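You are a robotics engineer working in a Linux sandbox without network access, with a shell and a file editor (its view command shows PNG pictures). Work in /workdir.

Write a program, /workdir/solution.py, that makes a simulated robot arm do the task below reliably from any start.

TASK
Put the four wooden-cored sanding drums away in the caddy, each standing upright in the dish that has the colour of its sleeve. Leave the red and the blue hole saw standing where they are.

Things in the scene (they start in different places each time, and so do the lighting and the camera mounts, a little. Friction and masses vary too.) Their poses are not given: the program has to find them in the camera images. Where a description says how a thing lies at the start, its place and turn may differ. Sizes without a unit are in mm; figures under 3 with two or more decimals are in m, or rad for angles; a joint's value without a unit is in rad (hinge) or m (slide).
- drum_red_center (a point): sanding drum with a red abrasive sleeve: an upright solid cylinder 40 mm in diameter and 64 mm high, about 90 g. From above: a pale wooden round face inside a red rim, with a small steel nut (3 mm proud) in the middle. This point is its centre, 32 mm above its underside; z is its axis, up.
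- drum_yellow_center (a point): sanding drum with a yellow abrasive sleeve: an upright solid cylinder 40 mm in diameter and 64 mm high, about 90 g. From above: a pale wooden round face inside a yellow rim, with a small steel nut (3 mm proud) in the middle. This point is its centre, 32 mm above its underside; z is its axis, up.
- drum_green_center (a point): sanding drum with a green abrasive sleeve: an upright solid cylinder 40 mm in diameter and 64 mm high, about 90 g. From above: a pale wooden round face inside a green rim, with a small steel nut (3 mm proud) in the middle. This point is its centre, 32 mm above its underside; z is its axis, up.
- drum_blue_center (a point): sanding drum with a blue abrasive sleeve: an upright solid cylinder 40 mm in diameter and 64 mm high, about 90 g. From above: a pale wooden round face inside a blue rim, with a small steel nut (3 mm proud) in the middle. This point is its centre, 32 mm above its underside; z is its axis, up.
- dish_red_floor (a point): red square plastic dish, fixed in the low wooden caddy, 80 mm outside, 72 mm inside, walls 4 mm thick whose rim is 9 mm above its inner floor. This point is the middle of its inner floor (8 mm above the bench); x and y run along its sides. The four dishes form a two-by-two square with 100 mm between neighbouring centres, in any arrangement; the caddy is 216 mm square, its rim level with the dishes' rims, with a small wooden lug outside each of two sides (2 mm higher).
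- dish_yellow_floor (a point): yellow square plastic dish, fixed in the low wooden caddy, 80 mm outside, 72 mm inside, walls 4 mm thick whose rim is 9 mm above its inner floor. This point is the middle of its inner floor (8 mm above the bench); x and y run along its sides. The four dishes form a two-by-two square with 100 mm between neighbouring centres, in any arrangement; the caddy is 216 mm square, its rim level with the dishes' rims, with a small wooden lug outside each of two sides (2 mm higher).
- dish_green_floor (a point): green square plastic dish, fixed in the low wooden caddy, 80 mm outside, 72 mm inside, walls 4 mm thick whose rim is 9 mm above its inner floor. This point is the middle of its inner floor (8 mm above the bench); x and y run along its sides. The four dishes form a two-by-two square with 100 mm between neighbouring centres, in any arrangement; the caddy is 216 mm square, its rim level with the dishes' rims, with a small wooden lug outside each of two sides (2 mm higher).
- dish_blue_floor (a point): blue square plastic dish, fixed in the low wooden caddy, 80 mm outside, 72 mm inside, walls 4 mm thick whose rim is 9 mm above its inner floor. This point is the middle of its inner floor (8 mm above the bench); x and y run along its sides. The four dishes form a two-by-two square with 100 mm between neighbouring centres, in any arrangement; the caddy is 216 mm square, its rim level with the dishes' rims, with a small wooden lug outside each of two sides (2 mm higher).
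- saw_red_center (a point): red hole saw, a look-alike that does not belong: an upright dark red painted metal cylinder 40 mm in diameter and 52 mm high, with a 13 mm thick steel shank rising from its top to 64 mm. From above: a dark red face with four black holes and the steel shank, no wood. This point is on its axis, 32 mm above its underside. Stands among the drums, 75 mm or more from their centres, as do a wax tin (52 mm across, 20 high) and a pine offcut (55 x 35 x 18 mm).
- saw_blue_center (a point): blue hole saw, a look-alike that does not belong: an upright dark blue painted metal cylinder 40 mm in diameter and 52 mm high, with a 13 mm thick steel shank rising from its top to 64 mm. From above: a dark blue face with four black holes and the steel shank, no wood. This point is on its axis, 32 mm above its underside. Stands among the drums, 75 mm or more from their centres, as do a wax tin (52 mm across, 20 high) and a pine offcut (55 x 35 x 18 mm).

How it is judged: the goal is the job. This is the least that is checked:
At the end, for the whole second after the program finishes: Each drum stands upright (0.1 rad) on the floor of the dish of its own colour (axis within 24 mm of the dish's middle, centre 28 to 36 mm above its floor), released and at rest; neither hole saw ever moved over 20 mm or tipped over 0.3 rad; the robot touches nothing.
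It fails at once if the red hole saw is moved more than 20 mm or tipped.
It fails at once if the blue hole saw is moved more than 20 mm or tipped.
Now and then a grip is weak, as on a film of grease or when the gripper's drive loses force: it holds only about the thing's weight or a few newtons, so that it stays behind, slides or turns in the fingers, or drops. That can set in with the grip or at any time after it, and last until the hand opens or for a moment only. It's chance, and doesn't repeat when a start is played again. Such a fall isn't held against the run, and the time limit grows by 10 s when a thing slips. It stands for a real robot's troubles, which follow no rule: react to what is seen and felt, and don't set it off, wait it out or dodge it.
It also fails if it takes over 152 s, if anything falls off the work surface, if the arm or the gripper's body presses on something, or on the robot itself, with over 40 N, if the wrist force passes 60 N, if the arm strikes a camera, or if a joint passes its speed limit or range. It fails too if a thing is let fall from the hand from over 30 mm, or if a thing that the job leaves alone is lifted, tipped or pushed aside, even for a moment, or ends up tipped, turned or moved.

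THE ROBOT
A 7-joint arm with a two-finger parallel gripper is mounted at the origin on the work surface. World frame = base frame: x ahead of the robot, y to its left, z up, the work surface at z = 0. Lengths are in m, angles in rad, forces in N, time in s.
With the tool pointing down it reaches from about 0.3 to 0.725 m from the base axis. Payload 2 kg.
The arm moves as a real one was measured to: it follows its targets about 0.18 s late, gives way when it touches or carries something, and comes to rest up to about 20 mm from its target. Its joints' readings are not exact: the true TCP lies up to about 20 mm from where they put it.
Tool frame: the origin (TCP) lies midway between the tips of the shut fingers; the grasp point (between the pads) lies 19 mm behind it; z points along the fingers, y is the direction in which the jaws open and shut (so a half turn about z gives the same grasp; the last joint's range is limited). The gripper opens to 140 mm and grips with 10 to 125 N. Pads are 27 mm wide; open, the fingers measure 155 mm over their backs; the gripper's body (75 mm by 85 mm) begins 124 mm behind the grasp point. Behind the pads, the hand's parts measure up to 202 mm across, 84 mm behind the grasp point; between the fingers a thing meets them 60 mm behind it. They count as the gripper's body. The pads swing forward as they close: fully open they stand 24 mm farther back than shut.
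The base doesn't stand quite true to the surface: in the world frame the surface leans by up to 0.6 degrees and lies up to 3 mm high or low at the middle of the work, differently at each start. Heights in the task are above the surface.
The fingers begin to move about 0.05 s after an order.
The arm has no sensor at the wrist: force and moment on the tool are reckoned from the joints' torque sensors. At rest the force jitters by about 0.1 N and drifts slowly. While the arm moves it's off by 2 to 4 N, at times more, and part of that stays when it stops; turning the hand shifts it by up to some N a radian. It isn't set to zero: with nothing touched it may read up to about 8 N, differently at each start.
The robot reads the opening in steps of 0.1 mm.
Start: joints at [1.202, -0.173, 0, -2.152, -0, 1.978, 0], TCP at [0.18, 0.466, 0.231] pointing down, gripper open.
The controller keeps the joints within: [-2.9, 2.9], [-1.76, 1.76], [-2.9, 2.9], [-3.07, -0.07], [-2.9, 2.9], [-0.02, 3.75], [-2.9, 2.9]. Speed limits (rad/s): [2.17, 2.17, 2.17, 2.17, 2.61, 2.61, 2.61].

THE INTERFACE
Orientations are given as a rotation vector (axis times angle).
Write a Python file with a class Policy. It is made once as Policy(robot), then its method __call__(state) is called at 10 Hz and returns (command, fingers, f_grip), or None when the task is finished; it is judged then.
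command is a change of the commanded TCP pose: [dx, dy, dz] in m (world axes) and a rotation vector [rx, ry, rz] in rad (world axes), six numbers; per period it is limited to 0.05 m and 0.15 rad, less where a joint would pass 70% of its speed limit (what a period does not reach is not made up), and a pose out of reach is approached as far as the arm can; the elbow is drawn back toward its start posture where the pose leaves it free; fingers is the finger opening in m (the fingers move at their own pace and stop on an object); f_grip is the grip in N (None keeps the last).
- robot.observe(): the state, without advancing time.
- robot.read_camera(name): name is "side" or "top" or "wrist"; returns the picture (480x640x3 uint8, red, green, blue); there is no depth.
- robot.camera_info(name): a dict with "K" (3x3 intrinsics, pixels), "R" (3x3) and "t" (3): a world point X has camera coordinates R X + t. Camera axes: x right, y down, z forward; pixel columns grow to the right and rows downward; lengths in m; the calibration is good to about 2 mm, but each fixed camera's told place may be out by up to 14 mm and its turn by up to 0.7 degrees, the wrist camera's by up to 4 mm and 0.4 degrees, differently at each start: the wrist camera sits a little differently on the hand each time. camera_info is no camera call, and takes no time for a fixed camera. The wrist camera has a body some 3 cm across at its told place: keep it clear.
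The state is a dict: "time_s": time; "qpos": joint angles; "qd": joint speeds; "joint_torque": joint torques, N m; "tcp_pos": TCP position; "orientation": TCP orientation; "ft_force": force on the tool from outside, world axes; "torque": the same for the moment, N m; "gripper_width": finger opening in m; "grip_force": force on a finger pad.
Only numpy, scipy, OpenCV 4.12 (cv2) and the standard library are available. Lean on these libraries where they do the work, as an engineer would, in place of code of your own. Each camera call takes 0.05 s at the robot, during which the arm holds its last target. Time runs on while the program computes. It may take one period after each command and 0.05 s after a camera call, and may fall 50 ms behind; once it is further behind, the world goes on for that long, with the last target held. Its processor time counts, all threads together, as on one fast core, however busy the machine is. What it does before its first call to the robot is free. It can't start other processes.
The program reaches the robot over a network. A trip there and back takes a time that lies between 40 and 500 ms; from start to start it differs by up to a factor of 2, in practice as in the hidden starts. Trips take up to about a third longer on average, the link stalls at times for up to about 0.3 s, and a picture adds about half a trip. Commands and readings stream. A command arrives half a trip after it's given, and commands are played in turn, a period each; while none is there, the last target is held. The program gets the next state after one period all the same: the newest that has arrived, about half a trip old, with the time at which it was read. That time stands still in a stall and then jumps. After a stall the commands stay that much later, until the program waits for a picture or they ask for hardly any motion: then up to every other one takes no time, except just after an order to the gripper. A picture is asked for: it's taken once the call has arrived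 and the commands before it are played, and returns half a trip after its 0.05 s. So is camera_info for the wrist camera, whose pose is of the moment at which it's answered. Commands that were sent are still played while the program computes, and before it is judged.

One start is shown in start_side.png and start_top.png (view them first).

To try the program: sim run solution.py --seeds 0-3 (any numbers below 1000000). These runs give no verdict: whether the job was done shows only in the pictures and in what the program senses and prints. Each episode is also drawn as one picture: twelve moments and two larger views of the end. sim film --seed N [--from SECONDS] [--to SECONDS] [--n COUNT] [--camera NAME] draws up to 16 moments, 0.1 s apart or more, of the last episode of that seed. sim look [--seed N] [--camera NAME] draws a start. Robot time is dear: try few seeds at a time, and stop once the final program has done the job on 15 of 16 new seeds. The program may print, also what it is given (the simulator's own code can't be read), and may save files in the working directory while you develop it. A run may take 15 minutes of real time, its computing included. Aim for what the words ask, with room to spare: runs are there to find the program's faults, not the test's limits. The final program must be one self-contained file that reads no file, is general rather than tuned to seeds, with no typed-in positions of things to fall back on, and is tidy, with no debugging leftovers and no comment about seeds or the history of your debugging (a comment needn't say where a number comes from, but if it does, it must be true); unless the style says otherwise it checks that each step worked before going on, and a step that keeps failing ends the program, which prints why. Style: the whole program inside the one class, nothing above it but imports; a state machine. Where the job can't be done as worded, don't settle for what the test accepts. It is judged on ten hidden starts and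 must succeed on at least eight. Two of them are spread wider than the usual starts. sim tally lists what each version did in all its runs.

View /workdir/start_side.png

View /workdir/start_top.png

```bash
cd /workdir; ls -la; sim --help; sim run --help; sim look --help; python3 --version; nproc
```

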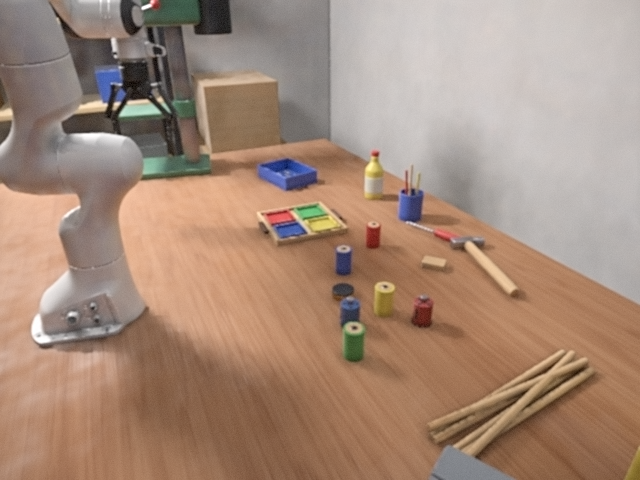

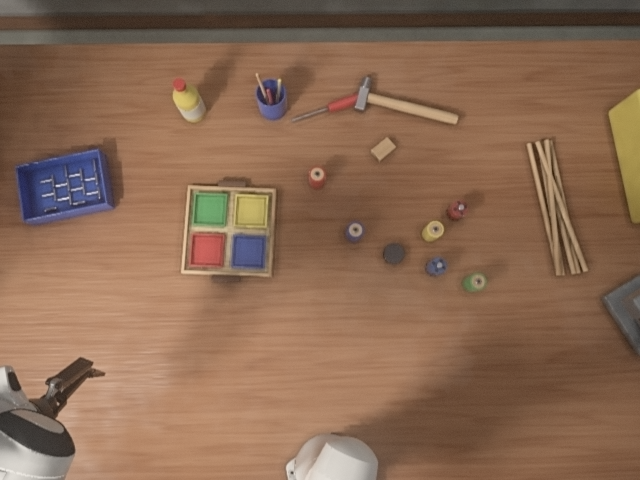

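```text
total 780
drwxr-xr-x  3 agent agent   4096 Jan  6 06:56 .
drwxr-xr-x 23 root  root    4096 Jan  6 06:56 ..
drwxr-xr-x  2 agent agent   4096 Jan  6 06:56 pics
-rw-r--r--  1 agent agent 415269 Jan  1  1970 start_side.png
-rw-r--r--  1 agent agent 365949 Jan  1  1970 start_top.png
usage: sim [-h] {run,look,film,tally} ...

positional arguments:
  {run,look,film,tally}

options:
  -h, --help            show this help message and exit
usage: sim run [-h] [--seeds SEEDS] [--film] program

positional arguments:
  program

options:
  -h, --help     show this help message and exit
  --seeds SEEDS
  --film
usage: sim look [-h] [--seed SEED] [--camera CAMERA]

options:
  -h, --help       show this help message and exit
  --seed SEED
  --camera CAMERA
Python 3.13.15
4
```

```bash
cd /workdir; for s in 1 2 3 4 5 6; do sim look --seed $s --camera top; done; sim look --seed 1 --camera wrist; sim look --seed 1; ls pics; sim tally; python3 -c "import cv2, scipy, numpy; print(cv2.__version__, scipy.__version__, numpy.__version__)"; python3 -c "import matplotlib"
```

```text
picture: /workdir/pics/look_1.png
picture: /workdir/pics/look_2.png
picture: /workdir/pics/look_3.png
picture: /workdir/pics/look_4.png
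picture: /workdir/pics/look_5.png
picture: /workdir/pics/look_6.png
picture: /workdir/pics/look_7.png
picture: /workdir/pics/look_8.png
look_1.png
look_2.png
look_3.png
look_4.png
look_5.png
look_6.png
look_7.png
look_8.png
no runs yet
4.12.0 1.16.1 2.3.5
Traceback (most recent call last):
  File "<string>", line 1, in <module>
    import matplotlib
ModuleNotFoundError: No module named 'matplotlib'
```

```bash
cd /workdir; python3 -c "
import cv2,numpy as np
I=[cv2.imread(f'pics/look_{i}.png') for i in range(1,9)]
print([i.shape for i in I])
cv2.imwrite('m.png',np.vstack([np.hstack(I[0:3]),np.hstack(I[3:6])]))"
```

View /workdir/m.png

View /workdir/pics/look_7.png

```text
[(480, 640, 3), (480, 640, 3), (480, 640, 3), (480, 640, 3), (480, 640, 3), (480, 640, 3), (480, 640, 3), (480, 640, 3)]
```

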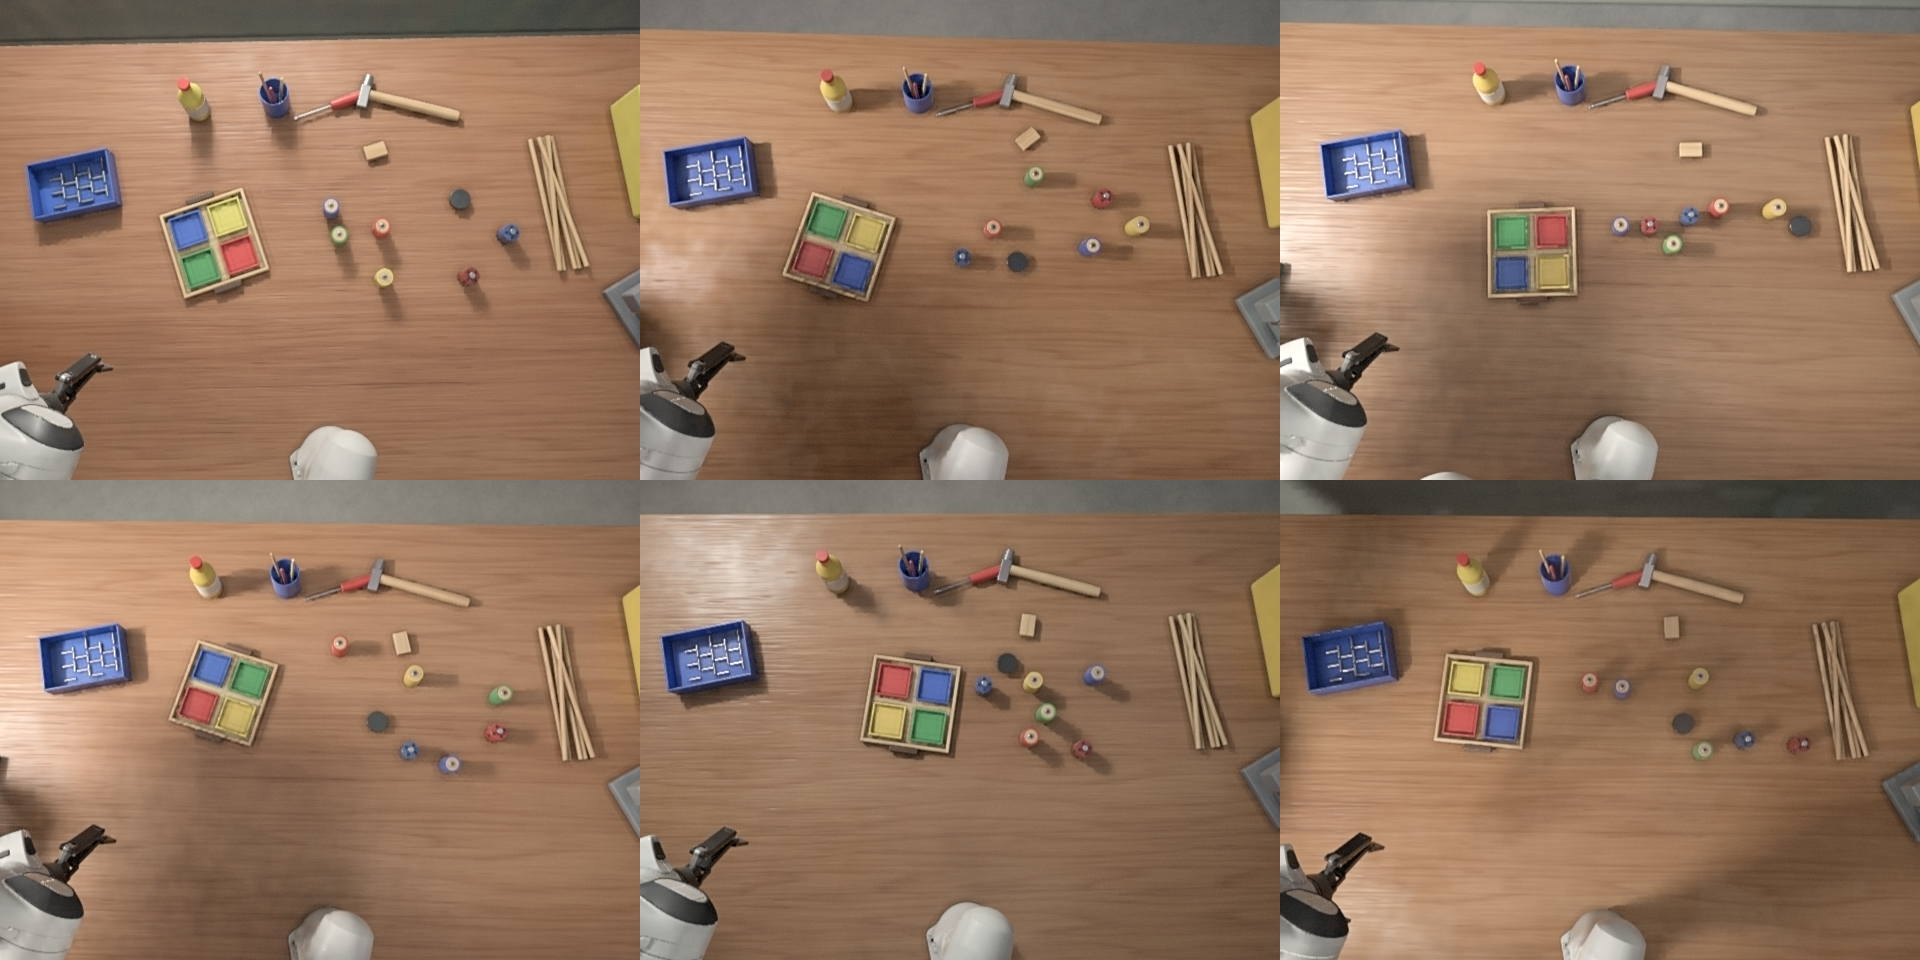

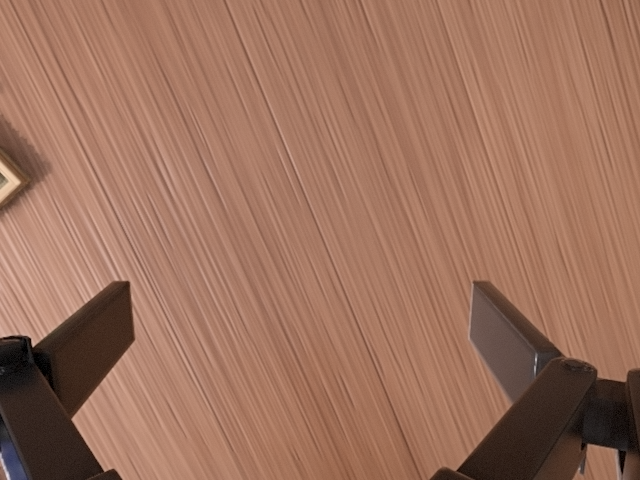

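```bash
cd /workdir; mkdir -p data; cat > probe.py <<'E'
import numpy as np, cv2, pickle, time
from scipy.spatial.transform import Rotation as Rot
class Policy:
    def __init__(s, robot):
        s.r=robot; s.g=s.run(); s.log=[]; s.shots=[]; s.w=0.14
    def __call__(s, st):
        s.st=st
        try: c=next(s.g)
        except StopIteration:
            pickle.dump((s.log,s.shots),open(f'data/probe_{int(time.time())}.pkl','wb')); return None
        s.log.append((st,c,s.p.copy()))
        return c,s.w,None
    def shot(s,n):
        t0=s.r.observe()['time_s']
        im=s.r.read_camera(n); t1=s.r.observe()['time_s']; ci=s.r.camera_info(n); o=s.r.observe()
        s.shots.append((n,im,ci,o)); print(n,t0,t1,o['time_s'],o['tcp_pos'],o['tcp_pos']-s.p, (Rot.from_rotvec(o['orientation'])*s.R.inv()).as_rotvec())
        if n=='wrist':
            Rt=Rot.from_rotvec(o['orientation']).as_matrix(); R=np.array(ci['R']); C=-R.T@np.array(ci['t'])
            print('  cam in tool',Rt.T@(C-o['tcp_pos']),Rot.from_matrix(Rt.T@R.T).as_rotvec())
    def go(s,p,yaw,v=0.25,wait=10):
        R=Rot.from_euler('z',yaw)*Rot.from_euler('x',np.pi)
        d=np.array(p)-s.p; rv=(R*s.R.inv()).as_rotvec()
        n=int(max(np.linalg.norm(d)/v*15,np.linalg.norm(rv)/0.1*1.5,3))
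        u=np.linspace(0,1,n+1); u=3*u*u-2*u**3
        for k in np.diff(u):
            s.p=s.p+d*k
            yield np.r_[d*k,rv*k]
        s.R=R
        for i in range(wait): yield np.zeros(6)
    def run(s):
        np.set_printoptions(precision=4,suppress=True)
        print(s.st); s.p=np.array(s.st['tcp_pos']); s.R=Rot.from_rotvec(s.st['orientation'])
        print(s.R.as_matrix())
        for n in ['top','side','wrist']:
            print(s.r.camera_info(n)); s.shot(n)
        y0=s.R.as_euler('ZYX')[0]; print('yaw',y0)
        for p,dy in [((.5,.2,.25),0),((.5,.2,.15),0),((.5,.2,.15),-1.2),((.5,0,.25),-1.2),((.5,-.15,.25),-1.2),((.5,-.3,.25),-1.2),((.5,-.15,.15),-1.2),((.5,-.15,.15),-2.2),((.5,-.15,.15),-3.0)]:
            yield from s.go(p,y0+dy); s.shot('wrist'); print('  q',s.st['qpos'],s.st['ft_force'])
        s.shot('top');s.shot('side')
        for w in (0.08,0.04,0.0):
            s.w=w
            for i in range(12): yield np.zeros(6)
            s.shot('wrist')
E
sim run probe.py --seeds 1
```

```text
seed 1: ran (31.98 s)
  peaks (forces smoothed over 0.04 s; joint_speed as a share of its limit): {'wrist_N': 2.28, 'joint_speed': 0.4}
  printed:
    {'time_s': 0.0, 'qpos': array([ 1.202 , -0.1715,  0.    , -2.1532,  0.    ,  1.9782, -0.    ]), 'qd': array([-0.0006, -0.0001,  0.0007,  0.0008,  0.0004,  0.001 ,  0.0001]), 'joint_torque': array([  0.4201, -26.2232,   0.2092,  25.2671,   0.6599,   3.1223,
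            -0.1365]), 'tcp_pos': array([0.1799, 0.4655, 0.2295]), 'orientation': array([ 2.5894,  1.7753, -0.0047]), 'ft_force': array([-0.0606, -2.8499, -0.8734]), 'torque': array([-0.1339,  0.0373, -0.1391]), 'grip_force': 0.0, 'gripper_width': 0.13997400000000002}
    [[ 0.3605  0.9328 -0.0013]
     [ 0.9328 -0.3605 -0.0034]
     [-0.0036 -0.     -1.    ]]
    {'K': array([[540.0805,   0.    , 327.4598],
           [  0.    , 540.0805, 237.872 ],
           [  0.    ,   0.    ,   1.    ]]), 'R': array([[-0.0198, -0.9998, -0.0088],
           [-0.9892,  0.0208, -0.1449],
           [ 0.1451,  0.0058, -0.9894]]), 't': array([0.0251, 0.5025, 1.2623])}
    top 0.0 0.1833 0.1833 [0.1799 0.4655 0.2295] [ 0. -0.  0.] [ 0. -0. -0.]
    {'K': array([[458.9316,   0.    , 312.6494],
           [  0.    , 458.9316, 245.5867],
           [  0.    ,   0.    ,   1.    ]]), 'R': array([[ 0.9086, -0.4163, -0.0339],
           [-0.221 , -0.4102, -0.8848],
           [ 0.3544,  0.8114, -0.4647]]), 't': array([-0.4644,  0.1539,  1.0004])}
    side 0.1833 0.45 0.45 [0.1799 0.4655 0.2295] [-0.  0.  0.] [ 0. -0.  0.]
    {'K': array([[511.34  ,   0.    , 319.9909],
           [  0.    , 511.34  , 234.1615],
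           [  0.    ,   0.    ,   1.    ]]), 'R': array([[-0.9329,  0.36  ,  0.0001],
           [ 0.35  ,  0.9069,  0.2345],
           [ 0.0844,  0.2188, -0.9721]]), 't': array([-0.0044, -0.516 ,  0.3428])}
    wrist 0.6083 0.8583 0.9917 [0.1799 0.4655 0.2295] [-0.  0.  0.] [ 0. -0. -0.]
      cam in tool [-0.0787 -0.0046 -0.2244] [-0.1886  0.1888 -1.5631]
    yaw 1.202002265060293
    wrist 4.4083 4.7 4.85 [0.5014 0.1971 0.2465] [ 0.0014 -0.0029 -0.0035] [-0.0061 -0.0174 -0.0091]
      cam in tool [-0.0787 -0.0046 -0.2244] [-0.1885  0.1888 -1.5631]
      q [ 0.662  -0.0817 -0.2715 -2.0101 -0.0364  1.9451 -0.7889] [-0.0209 -0.905  -2.263 ]
    wrist 6.3583 6.65 6.7833 [0.4979 0.1949 0.1448] [-0.0021 -0.0051 -0.0052] [-0.0224  0.0128 -0.008 ]
      cam in tool [-0.0787 -0.0046 -0.2244] [-0.1886  0.1888 -1.5631]
      q [ 0.5473  0.0258 -0.1662 -2.1472 -0.0146  2.1524 -0.8047] [-0.8369 -2.5161 -0.5305]
    wrist 9.5 9.7667 9.9167 [0.4977 0.1959 0.1448] [-0.0023 -0.0041 -0.0052] [-0.0172  0.0144  0.0145]
      cam in tool [-0.0787 -0.0046 -0.2244] [-0.1886  0.1888 -1.5631]
      q [ 0.4555  0.0258 -0.0749 -2.1472 -0.0108  2.1532  0.37  ] [-5.5105 -2.4383 -0.0859]
    wrist 12.225 12.5 12.625 [0.5035 0.003  0.245 ] [ 0.0035  0.003  -0.005 ] [ 0.0045 -0.0102 -0.0124]
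      cam in tool [-0.0787 -0.0046 -0.2244] [-0.1886  0.1888 -1.5631]
      q [ 0.1795 -0.1829 -0.1656 -2.1261 -0.0244  1.9556  0.0364] [-4.3669 -2.9972 -1.1357]
    wrist 14.525 14.8167 14.975 [ 0.5005 -0.148   0.2464] [ 0.0005  0.002  -0.0036] [-0.0028 -0.0144 -0.011 ]
      cam in tool [-0.0787 -0.0046 -0.2244] [-0.1886  0.1888 -1.5631]
      q [-0.0739 -0.1324 -0.2043 -2.0686 -0.0244  1.9532 -0.2585] [-5.1759 -1.4237 -2.081 ]
    wrist 16.875 17.2 17.3417 [ 0.499  -0.3011  0.246 ] [-0.001  -0.0011 -0.004 ] [-0.0169 -0.005  -0.0056]
      cam in tool [-0.0787 -0.0046 -0.2244] [-0.1886  0.1888 -1.5631]
      q [-0.3352  0.0582 -0.2056 -1.8479 -0.0016  1.918  -0.5363] [-6.3009 -2.6817 -0.4672]
    wrist 19.325 19.625 19.7667 [ 0.4997 -0.1488  0.1467] [-0.0003  0.0012 -0.0033] [0.0048 0.02   0.0143]
      cam in tool [-0.0787 -0.0046 -0.2244] [-0.1886  0.1888 -1.5631]
      q [-0.2836 -0.0144 -0.0051 -2.191  -0.0016  2.1562 -0.3042] [-4.4514 -3.8364 -1.14  ]
    wrist 22.2667 22.5583 22.6917 [ 0.4996 -0.1487  0.1466] [-0.0004  0.0013 -0.0034] [0.0048 0.0202 0.0127]
      cam in tool [-0.0787 -0.0046 -0.2244] [-0.1886  0.1888 -1.5631]
      q [-0.2843 -0.0144 -0.0042 -2.1914 -0.0016  2.1562  0.6976] [-6.6887  1.0784 -0.4302]
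    wrist 24.7917 25.0833 25.2333 [ 0.4997 -0.1483  0.1466] [-0.0003  0.0017 -0.0034] [0.0047 0.0202 0.0124]
      cam in tool [-0.0787 -0.0046 -0.2244] [-0.1886  0.1888 -1.5631]
      q [-0.2885 -0.0144  0.0008 -2.1914 -0.0016  2.1562  1.4987] [-5.5607  4.7373 -1.0676]
    top 25.2333 25.4833 25.4833 [ 0.4997 -0.1483  0.1466] [-0.0003  0.0017 -0.0034] [0.0047 0.0202 0.0124]
    side 25.4833 25.7667 25.7667 [ 0.4997 -0.1483  0.1466] [-0.0003  0.0017 -0.0034] [0.0047 0.0202 0.0124]
    wrist 26.9667 27.2417 27.375 [ 0.4997 -0.1483  0.1465] [-0.0003  0.0017 -0.0035] [0.0047 0.0203 0.0123]
      cam in tool [-0.0787 -0.0046 -0.2244] [-0.1886  0.1888 -1.5631]
    wrist 28.5833 28.85 28.9917 [ 0.4997 -0.1483  0.1465] [-0.0003  0.0017 -0.0035] [0.0047 0.0203 0.0123]
      cam in tool [-0.0787 -0.0046 -0.2244] [-0.1886  0.1888 -1.5631]
    wrist 30.2 30.4583 30.6083 [ 0.4997 -0.1483  0.1465] [-0.0003  0.0017 -0.0035] [0.0047 0.0203 0.0123]
      cam in tool [-0.0787 -0.0046 -0.2244] [-0.1886  0.1888 -1.563 ]
seed 1 drawn, picture: /workdir/pics/film_1_1.png
1 run
```

```bash
cd /workdir; python3 -c "
import cv2,numpy as np,pickle,glob
log,sh=pickle.load(open(sorted(glob.glob('data/probe*'))[-1],'rb'))
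I=[s[1][...,::-1] for s in sh[3:]]
cv2.imwrite('m.png',np.vstack([np.hstack(I[0:3]),np.hstack(I[3:6]),np.hstack(I[6:9])]))
cv2.imwrite('m2.png',np.vstack([np.hstack(I[9:12]),np.hstack(I[12:14]+[I[0]])]))
np.set_printoptions(precision=4,suppress=True,linewidth=200)
for st,c,p in log[:70]: print('%.2f'%st['time_s'],p,st['tcp_pos']-p,st['ft_force'])
for st,c,p in log[-37:]: print('%.2f'%st['time_s'],st['gripper_width'],st['grip_force'])
"
```

View /workdir/m.png

View /workdir/m2.png

```text
0.00 [0.1815 0.4642 0.2296] [-0.0016  0.0013 -0.0001] [-0.0606 -2.8499 -0.8734]
1.11 [0.1862 0.4603 0.2299] [-0.0063  0.0052 -0.0004] [-0.1441 -2.7984 -0.8439]
1.21 [0.1937 0.4541 0.2304] [-0.0138  0.0114 -0.0009] [-0.0617 -2.8165 -0.9276]
1.31 [0.2036 0.4459 0.231 ] [-0.0237  0.0197 -0.0015] [-0.0614 -2.8145 -0.7849]
1.38 [0.2158 0.4358 0.2318] [-0.0358  0.0297 -0.0023] [-0.3785 -2.6869 -0.6998]
1.47 [0.2299 0.4241 0.2327] [-0.0488  0.0409 -0.0033] [-0.8887 -2.5246 -0.7677]
1.61 [0.2457 0.411  0.2337] [-0.0577  0.0503 -0.0053] [-0.7787 -1.7858 -0.796 ]
1.71 [0.2629 0.3967 0.2348] [-0.0659  0.0594 -0.0073] [-0.5006 -2.0608 -0.882 ]
1.81 [0.2812 0.3815 0.236 ] [-0.0731  0.0674 -0.0088] [-1.4692 -1.5329 -1.3772]
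1.91 [0.3003 0.3657 0.2372] [-0.0786  0.0738 -0.0095] [-0.8667 -2.3063 -0.6703]
2.01 [0.32   0.3493 0.2385] [-0.0824  0.0784 -0.0096] [-0.3865 -1.4511 -0.1597]
2.10 [0.34   0.3328 0.2397] [-0.0863  0.0827 -0.0096] [-0.4988 -1.773  -1.5801]
2.20 [0.3599 0.3162 0.241 ] [-0.0877  0.0846 -0.0094] [-0.6538 -2.2917 -2.1373]
2.31 [0.3796 0.2999 0.2423] [-0.0865  0.084  -0.0092] [-0.7497 -1.3723 -1.3536]
2.41 [0.3987 0.284  0.2435] [-0.0859  0.0833 -0.0091] [-0.2993 -0.4593 -1.4701]
2.50 [0.417  0.2688 0.2447] [-0.0863  0.0827 -0.0098] [-0.8524 -1.117  -1.5639]
2.61 [0.4342 0.2546 0.2458] [-0.0835  0.0772 -0.011 ] [-0.4058 -1.2701 -1.9226]
2.71 [0.45   0.2415 0.2468] [-0.0815  0.0723 -0.0112] [-0.3974 -1.2719 -1.6739]
2.81 [0.4641 0.2298 0.2477] [-0.078   0.067  -0.0097] [-0.3666 -1.4506 -1.6025]
2.91 [0.4763 0.2197 0.2485] [-0.0728  0.0611 -0.0077] [-1.045  -2.0134 -1.2718]
3.00 [0.4862 0.2114 0.2491] [-0.0669  0.0552 -0.0064] [-0.889  -2.4566 -1.1375]
3.10 [0.4937 0.2052 0.2496] [-0.0576  0.0468 -0.0056] [-0.8247 -1.8192 -0.8069]
3.21 [0.4984 0.2013 0.2499] [-0.0453  0.036  -0.0051] [ 0.4647 -2.2863 -0.8291]
3.30 [0.5  0.2  0.25] [-0.034   0.0261 -0.0048] [-0.1845 -2.5032 -0.9343]
3.39 [0.5  0.2  0.25] [-0.0228  0.0162 -0.0045] [-0.4897 -2.0842 -0.6792]
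3.51 [0.5  0.2  0.25] [-0.0114  0.0063 -0.0041] [ 0.313  -1.3993 -1.1655]
3.58 [0.5  0.2  0.25] [-0.0059  0.0018 -0.0039] [ 0.7946 -1.0607 -1.3508]
3.71 [0.5  0.2  0.25] [-0.0002 -0.0028 -0.0039] [ 0.7851 -1.4422 -1.9558]
3.81 [0.5  0.2  0.25] [ 0.0017 -0.004  -0.004 ] [ 0.2632 -0.9414 -2.2718]
3.91 [0.5  0.2  0.25] [ 0.0019 -0.0037 -0.004 ] [ 0.1265 -0.8796 -1.953 ]
4.01 [0.5  0.2  0.25] [ 0.0015 -0.0029 -0.0038] [ 0.0406 -0.8885 -2.0679]
4.11 [0.5  0.2  0.25] [ 0.0013 -0.0024 -0.0037] [ 0.2659 -0.8131 -2.2907]
4.21 [0.5  0.2  0.25] [ 0.0012 -0.0024 -0.0036] [ 0.1987 -0.9892 -2.283 ]
4.30 [0.5  0.2  0.25] [ 0.0013 -0.0025 -0.0035] [ 0.0539 -0.9068 -2.1959]
4.41 [0.5    0.2    0.2396] [ 0.0013 -0.0027  0.007 ] [-0.0209 -0.905  -2.263 ]
4.97 [0.5    0.2    0.2148] [ 0.0014 -0.0029  0.0317] [-0.0372 -0.9718 -2.2177]
5.08 [0.5    0.2    0.1852] [ 0.0014 -0.0029  0.0613] [-0.0395 -0.9164 -2.1959]
5.17 [0.5    0.2    0.1604] [ 0.0012 -0.0028  0.0855] [-0.1334 -0.8224 -1.3237]
5.26 [0.5  0.2  0.15] [ 0.0006 -0.0031  0.093 ] [ 0.4807 -0.4863  0.1904]
5.36 [0.5  0.2  0.15] [-0.0004 -0.0032  0.0821] [ 0.0742 -1.5521  1.5692]
5.47 [0.5  0.2  0.15] [ 0.0004 -0.0026  0.0553] [ 0.0647 -2.3506  0.6511]
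5.57 [0.5  0.2  0.15] [-0.0003 -0.0032  0.0289] [ 0.7592 -1.9845 -1.2028]
5.67 [0.5  0.2  0.15] [-0.0023 -0.0048  0.004 ] [-0.4763 -1.8141 -2.6169]
5.78 [0.5  0.2  0.15] [-0.0033 -0.0058 -0.0061] [-0.2191 -2.4629 -1.6329]
5.88 [0.5  0.2  0.15] [-0.0029 -0.0056 -0.0069] [-0.3835 -2.7133 -0.1534]
5.97 [0.5  0.2  0.15] [-0.0024 -0.0053 -0.006 ] [-0.8099 -2.5503 -0.1878]
6.08 [0.5  0.2  0.15] [-0.0021 -0.0053 -0.0054] [-0.629  -2.6189 -0.2829]
6.17 [0.5  0.2  0.15] [-0.0021 -0.0052 -0.0051] [-0.7759 -2.5782 -0.5099]
6.27 [0.5  0.2  0.15] [-0.0021 -0.0052 -0.0051] [-0.8579 -2.5276 -0.5376]
6.36 [0.5  0.2  0.15] [-0.0021 -0.0051 -0.0051] [-0.8369 -2.5161 -0.5305]
6.88 [0.5  0.2  0.15] [-0.0021 -0.0051 -0.0052] [-0.74   -2.4216 -0.4802]
7.00 [0.5  0.2  0.15] [-0.0021 -0.0051 -0.0052] [-0.6516 -2.4627 -0.4528]
7.10 [0.5  0.2  0.15] [-0.0022 -0.005  -0.0052] [-0.7058 -2.5313 -0.5002]
7.19 [0.5  0.2  0.15] [-0.0022 -0.005  -0.0052] [-0.8361 -2.4828 -0.4651]
7.28 [0.5  0.2  0.15] [-0.0021 -0.0052 -0.0052] [-0.9278 -2.6221 -0.4458]
7.40 [0.5  0.2  0.15] [-0.002  -0.0056 -0.0052] [-0.8386 -2.8959 -0.3079]
7.50 [0.5  0.2  0.15] [-0.0019 -0.0057 -0.0052] [-1.6941 -2.4935 -0.2969]
7.58 [0.5  0.2  0.15] [-0.0019 -0.0055 -0.0052] [-1.7268 -2.7379 -0.1611]
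7.70 [0.5  0.2  0.15] [-0.002  -0.0051 -0.0052] [-0.9474 -2.9924 -0.4213]
7.80 [0.5  0.2  0.15] [-0.002  -0.0048 -0.0052] [-1.0296 -3.1668  0.1596]
7.90 [0.5  0.2  0.15] [-0.0021 -0.0046 -0.0052] [-1.4599 -3.5186 -0.3289]
7.98 [0.5  0.2  0.15] [-0.0021 -0.0045 -0.0052] [-1.2061 -4.1522  0.2011]
8.10 [0.5  0.2  0.15] [-0.0021 -0.0043 -0.0052] [-2.2511 -3.6694  0.2365]
8.20 [0.5  0.2  0.15] [-0.0022 -0.0042 -0.0052] [-2.5415 -3.0653  0.185 ]
8.30 [0.5  0.2  0.15] [-0.0022 -0.0041 -0.0052] [-3.6238 -3.4751  0.1409]
8.40 [0.5  0.2  0.15] [-0.0023 -0.004  -0.0052] [-4.0757 -3.1809 -0.0752]
8.50 [0.5  0.2  0.15] [-0.0023 -0.004  -0.0052] [-4.4795 -3.0312 -0.0473]
8.58 [0.5  0.2  0.15] [-0.0023 -0.0039 -0.0052] [-4.9383 -2.9736 -0.3348]
8.70 [0.5  0.2  0.15] [-0.0023 -0.0039 -0.0052] [-5.3662 -2.8792 -0.1597]
8.78 [0.5  0.2  0.15] [-0.0023 -0.0039 -0.0052] [-5.2821 -2.3021 -0.2954]
24.69 0.13997400000000002 0.0
24.79 0.13997400000000002 0.0
25.87 0.13997400000000002 0.0
25.97 0.13911300000000001 0.0
26.07 0.11562000000000001 0.0
26.16 0.092619 0.0
26.25 0.080073 0.0
26.36 0.07995000000000001 0.0
26.47 0.07995000000000001 0.0
26.57 0.07995000000000001 0.0
26.64 0.07995000000000001 0.0
26.77 0.07995000000000001 0.0
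26.80 0.07995000000000001 0.0
26.97 0.07995000000000001 0.0
27.48 0.07995000000000001 0.0
27.57 0.07995000000000001 0.0
27.68 0.055596000000000007 0.0
27.77 0.040098 0.0
27.88 0.039975000000000004 0.0
27.98 0.039975000000000004 0.0
28.08 0.039975000000000004 0.0
28.18 0.039975000000000004 0.0
28.28 0.039975000000000004 0.0
28.35 0.039975000000000004 0.0
28.48 0.039975000000000004 0.0
28.58 0.039975000000000004 0.0
29.09 0.039975000000000004 0.0
29.20 0.039975000000000004 0.0
29.30 0.017712000000000002 0.0
29.40 0.000123 0.0
29.50 0.0 0.0
29.59 0.0 0.0
29.70 0.0 0.0
29.79 0.0 0.0
29.89 0.0 0.0
29.99 0.0 0.0
30.09 0.0 0.0
```

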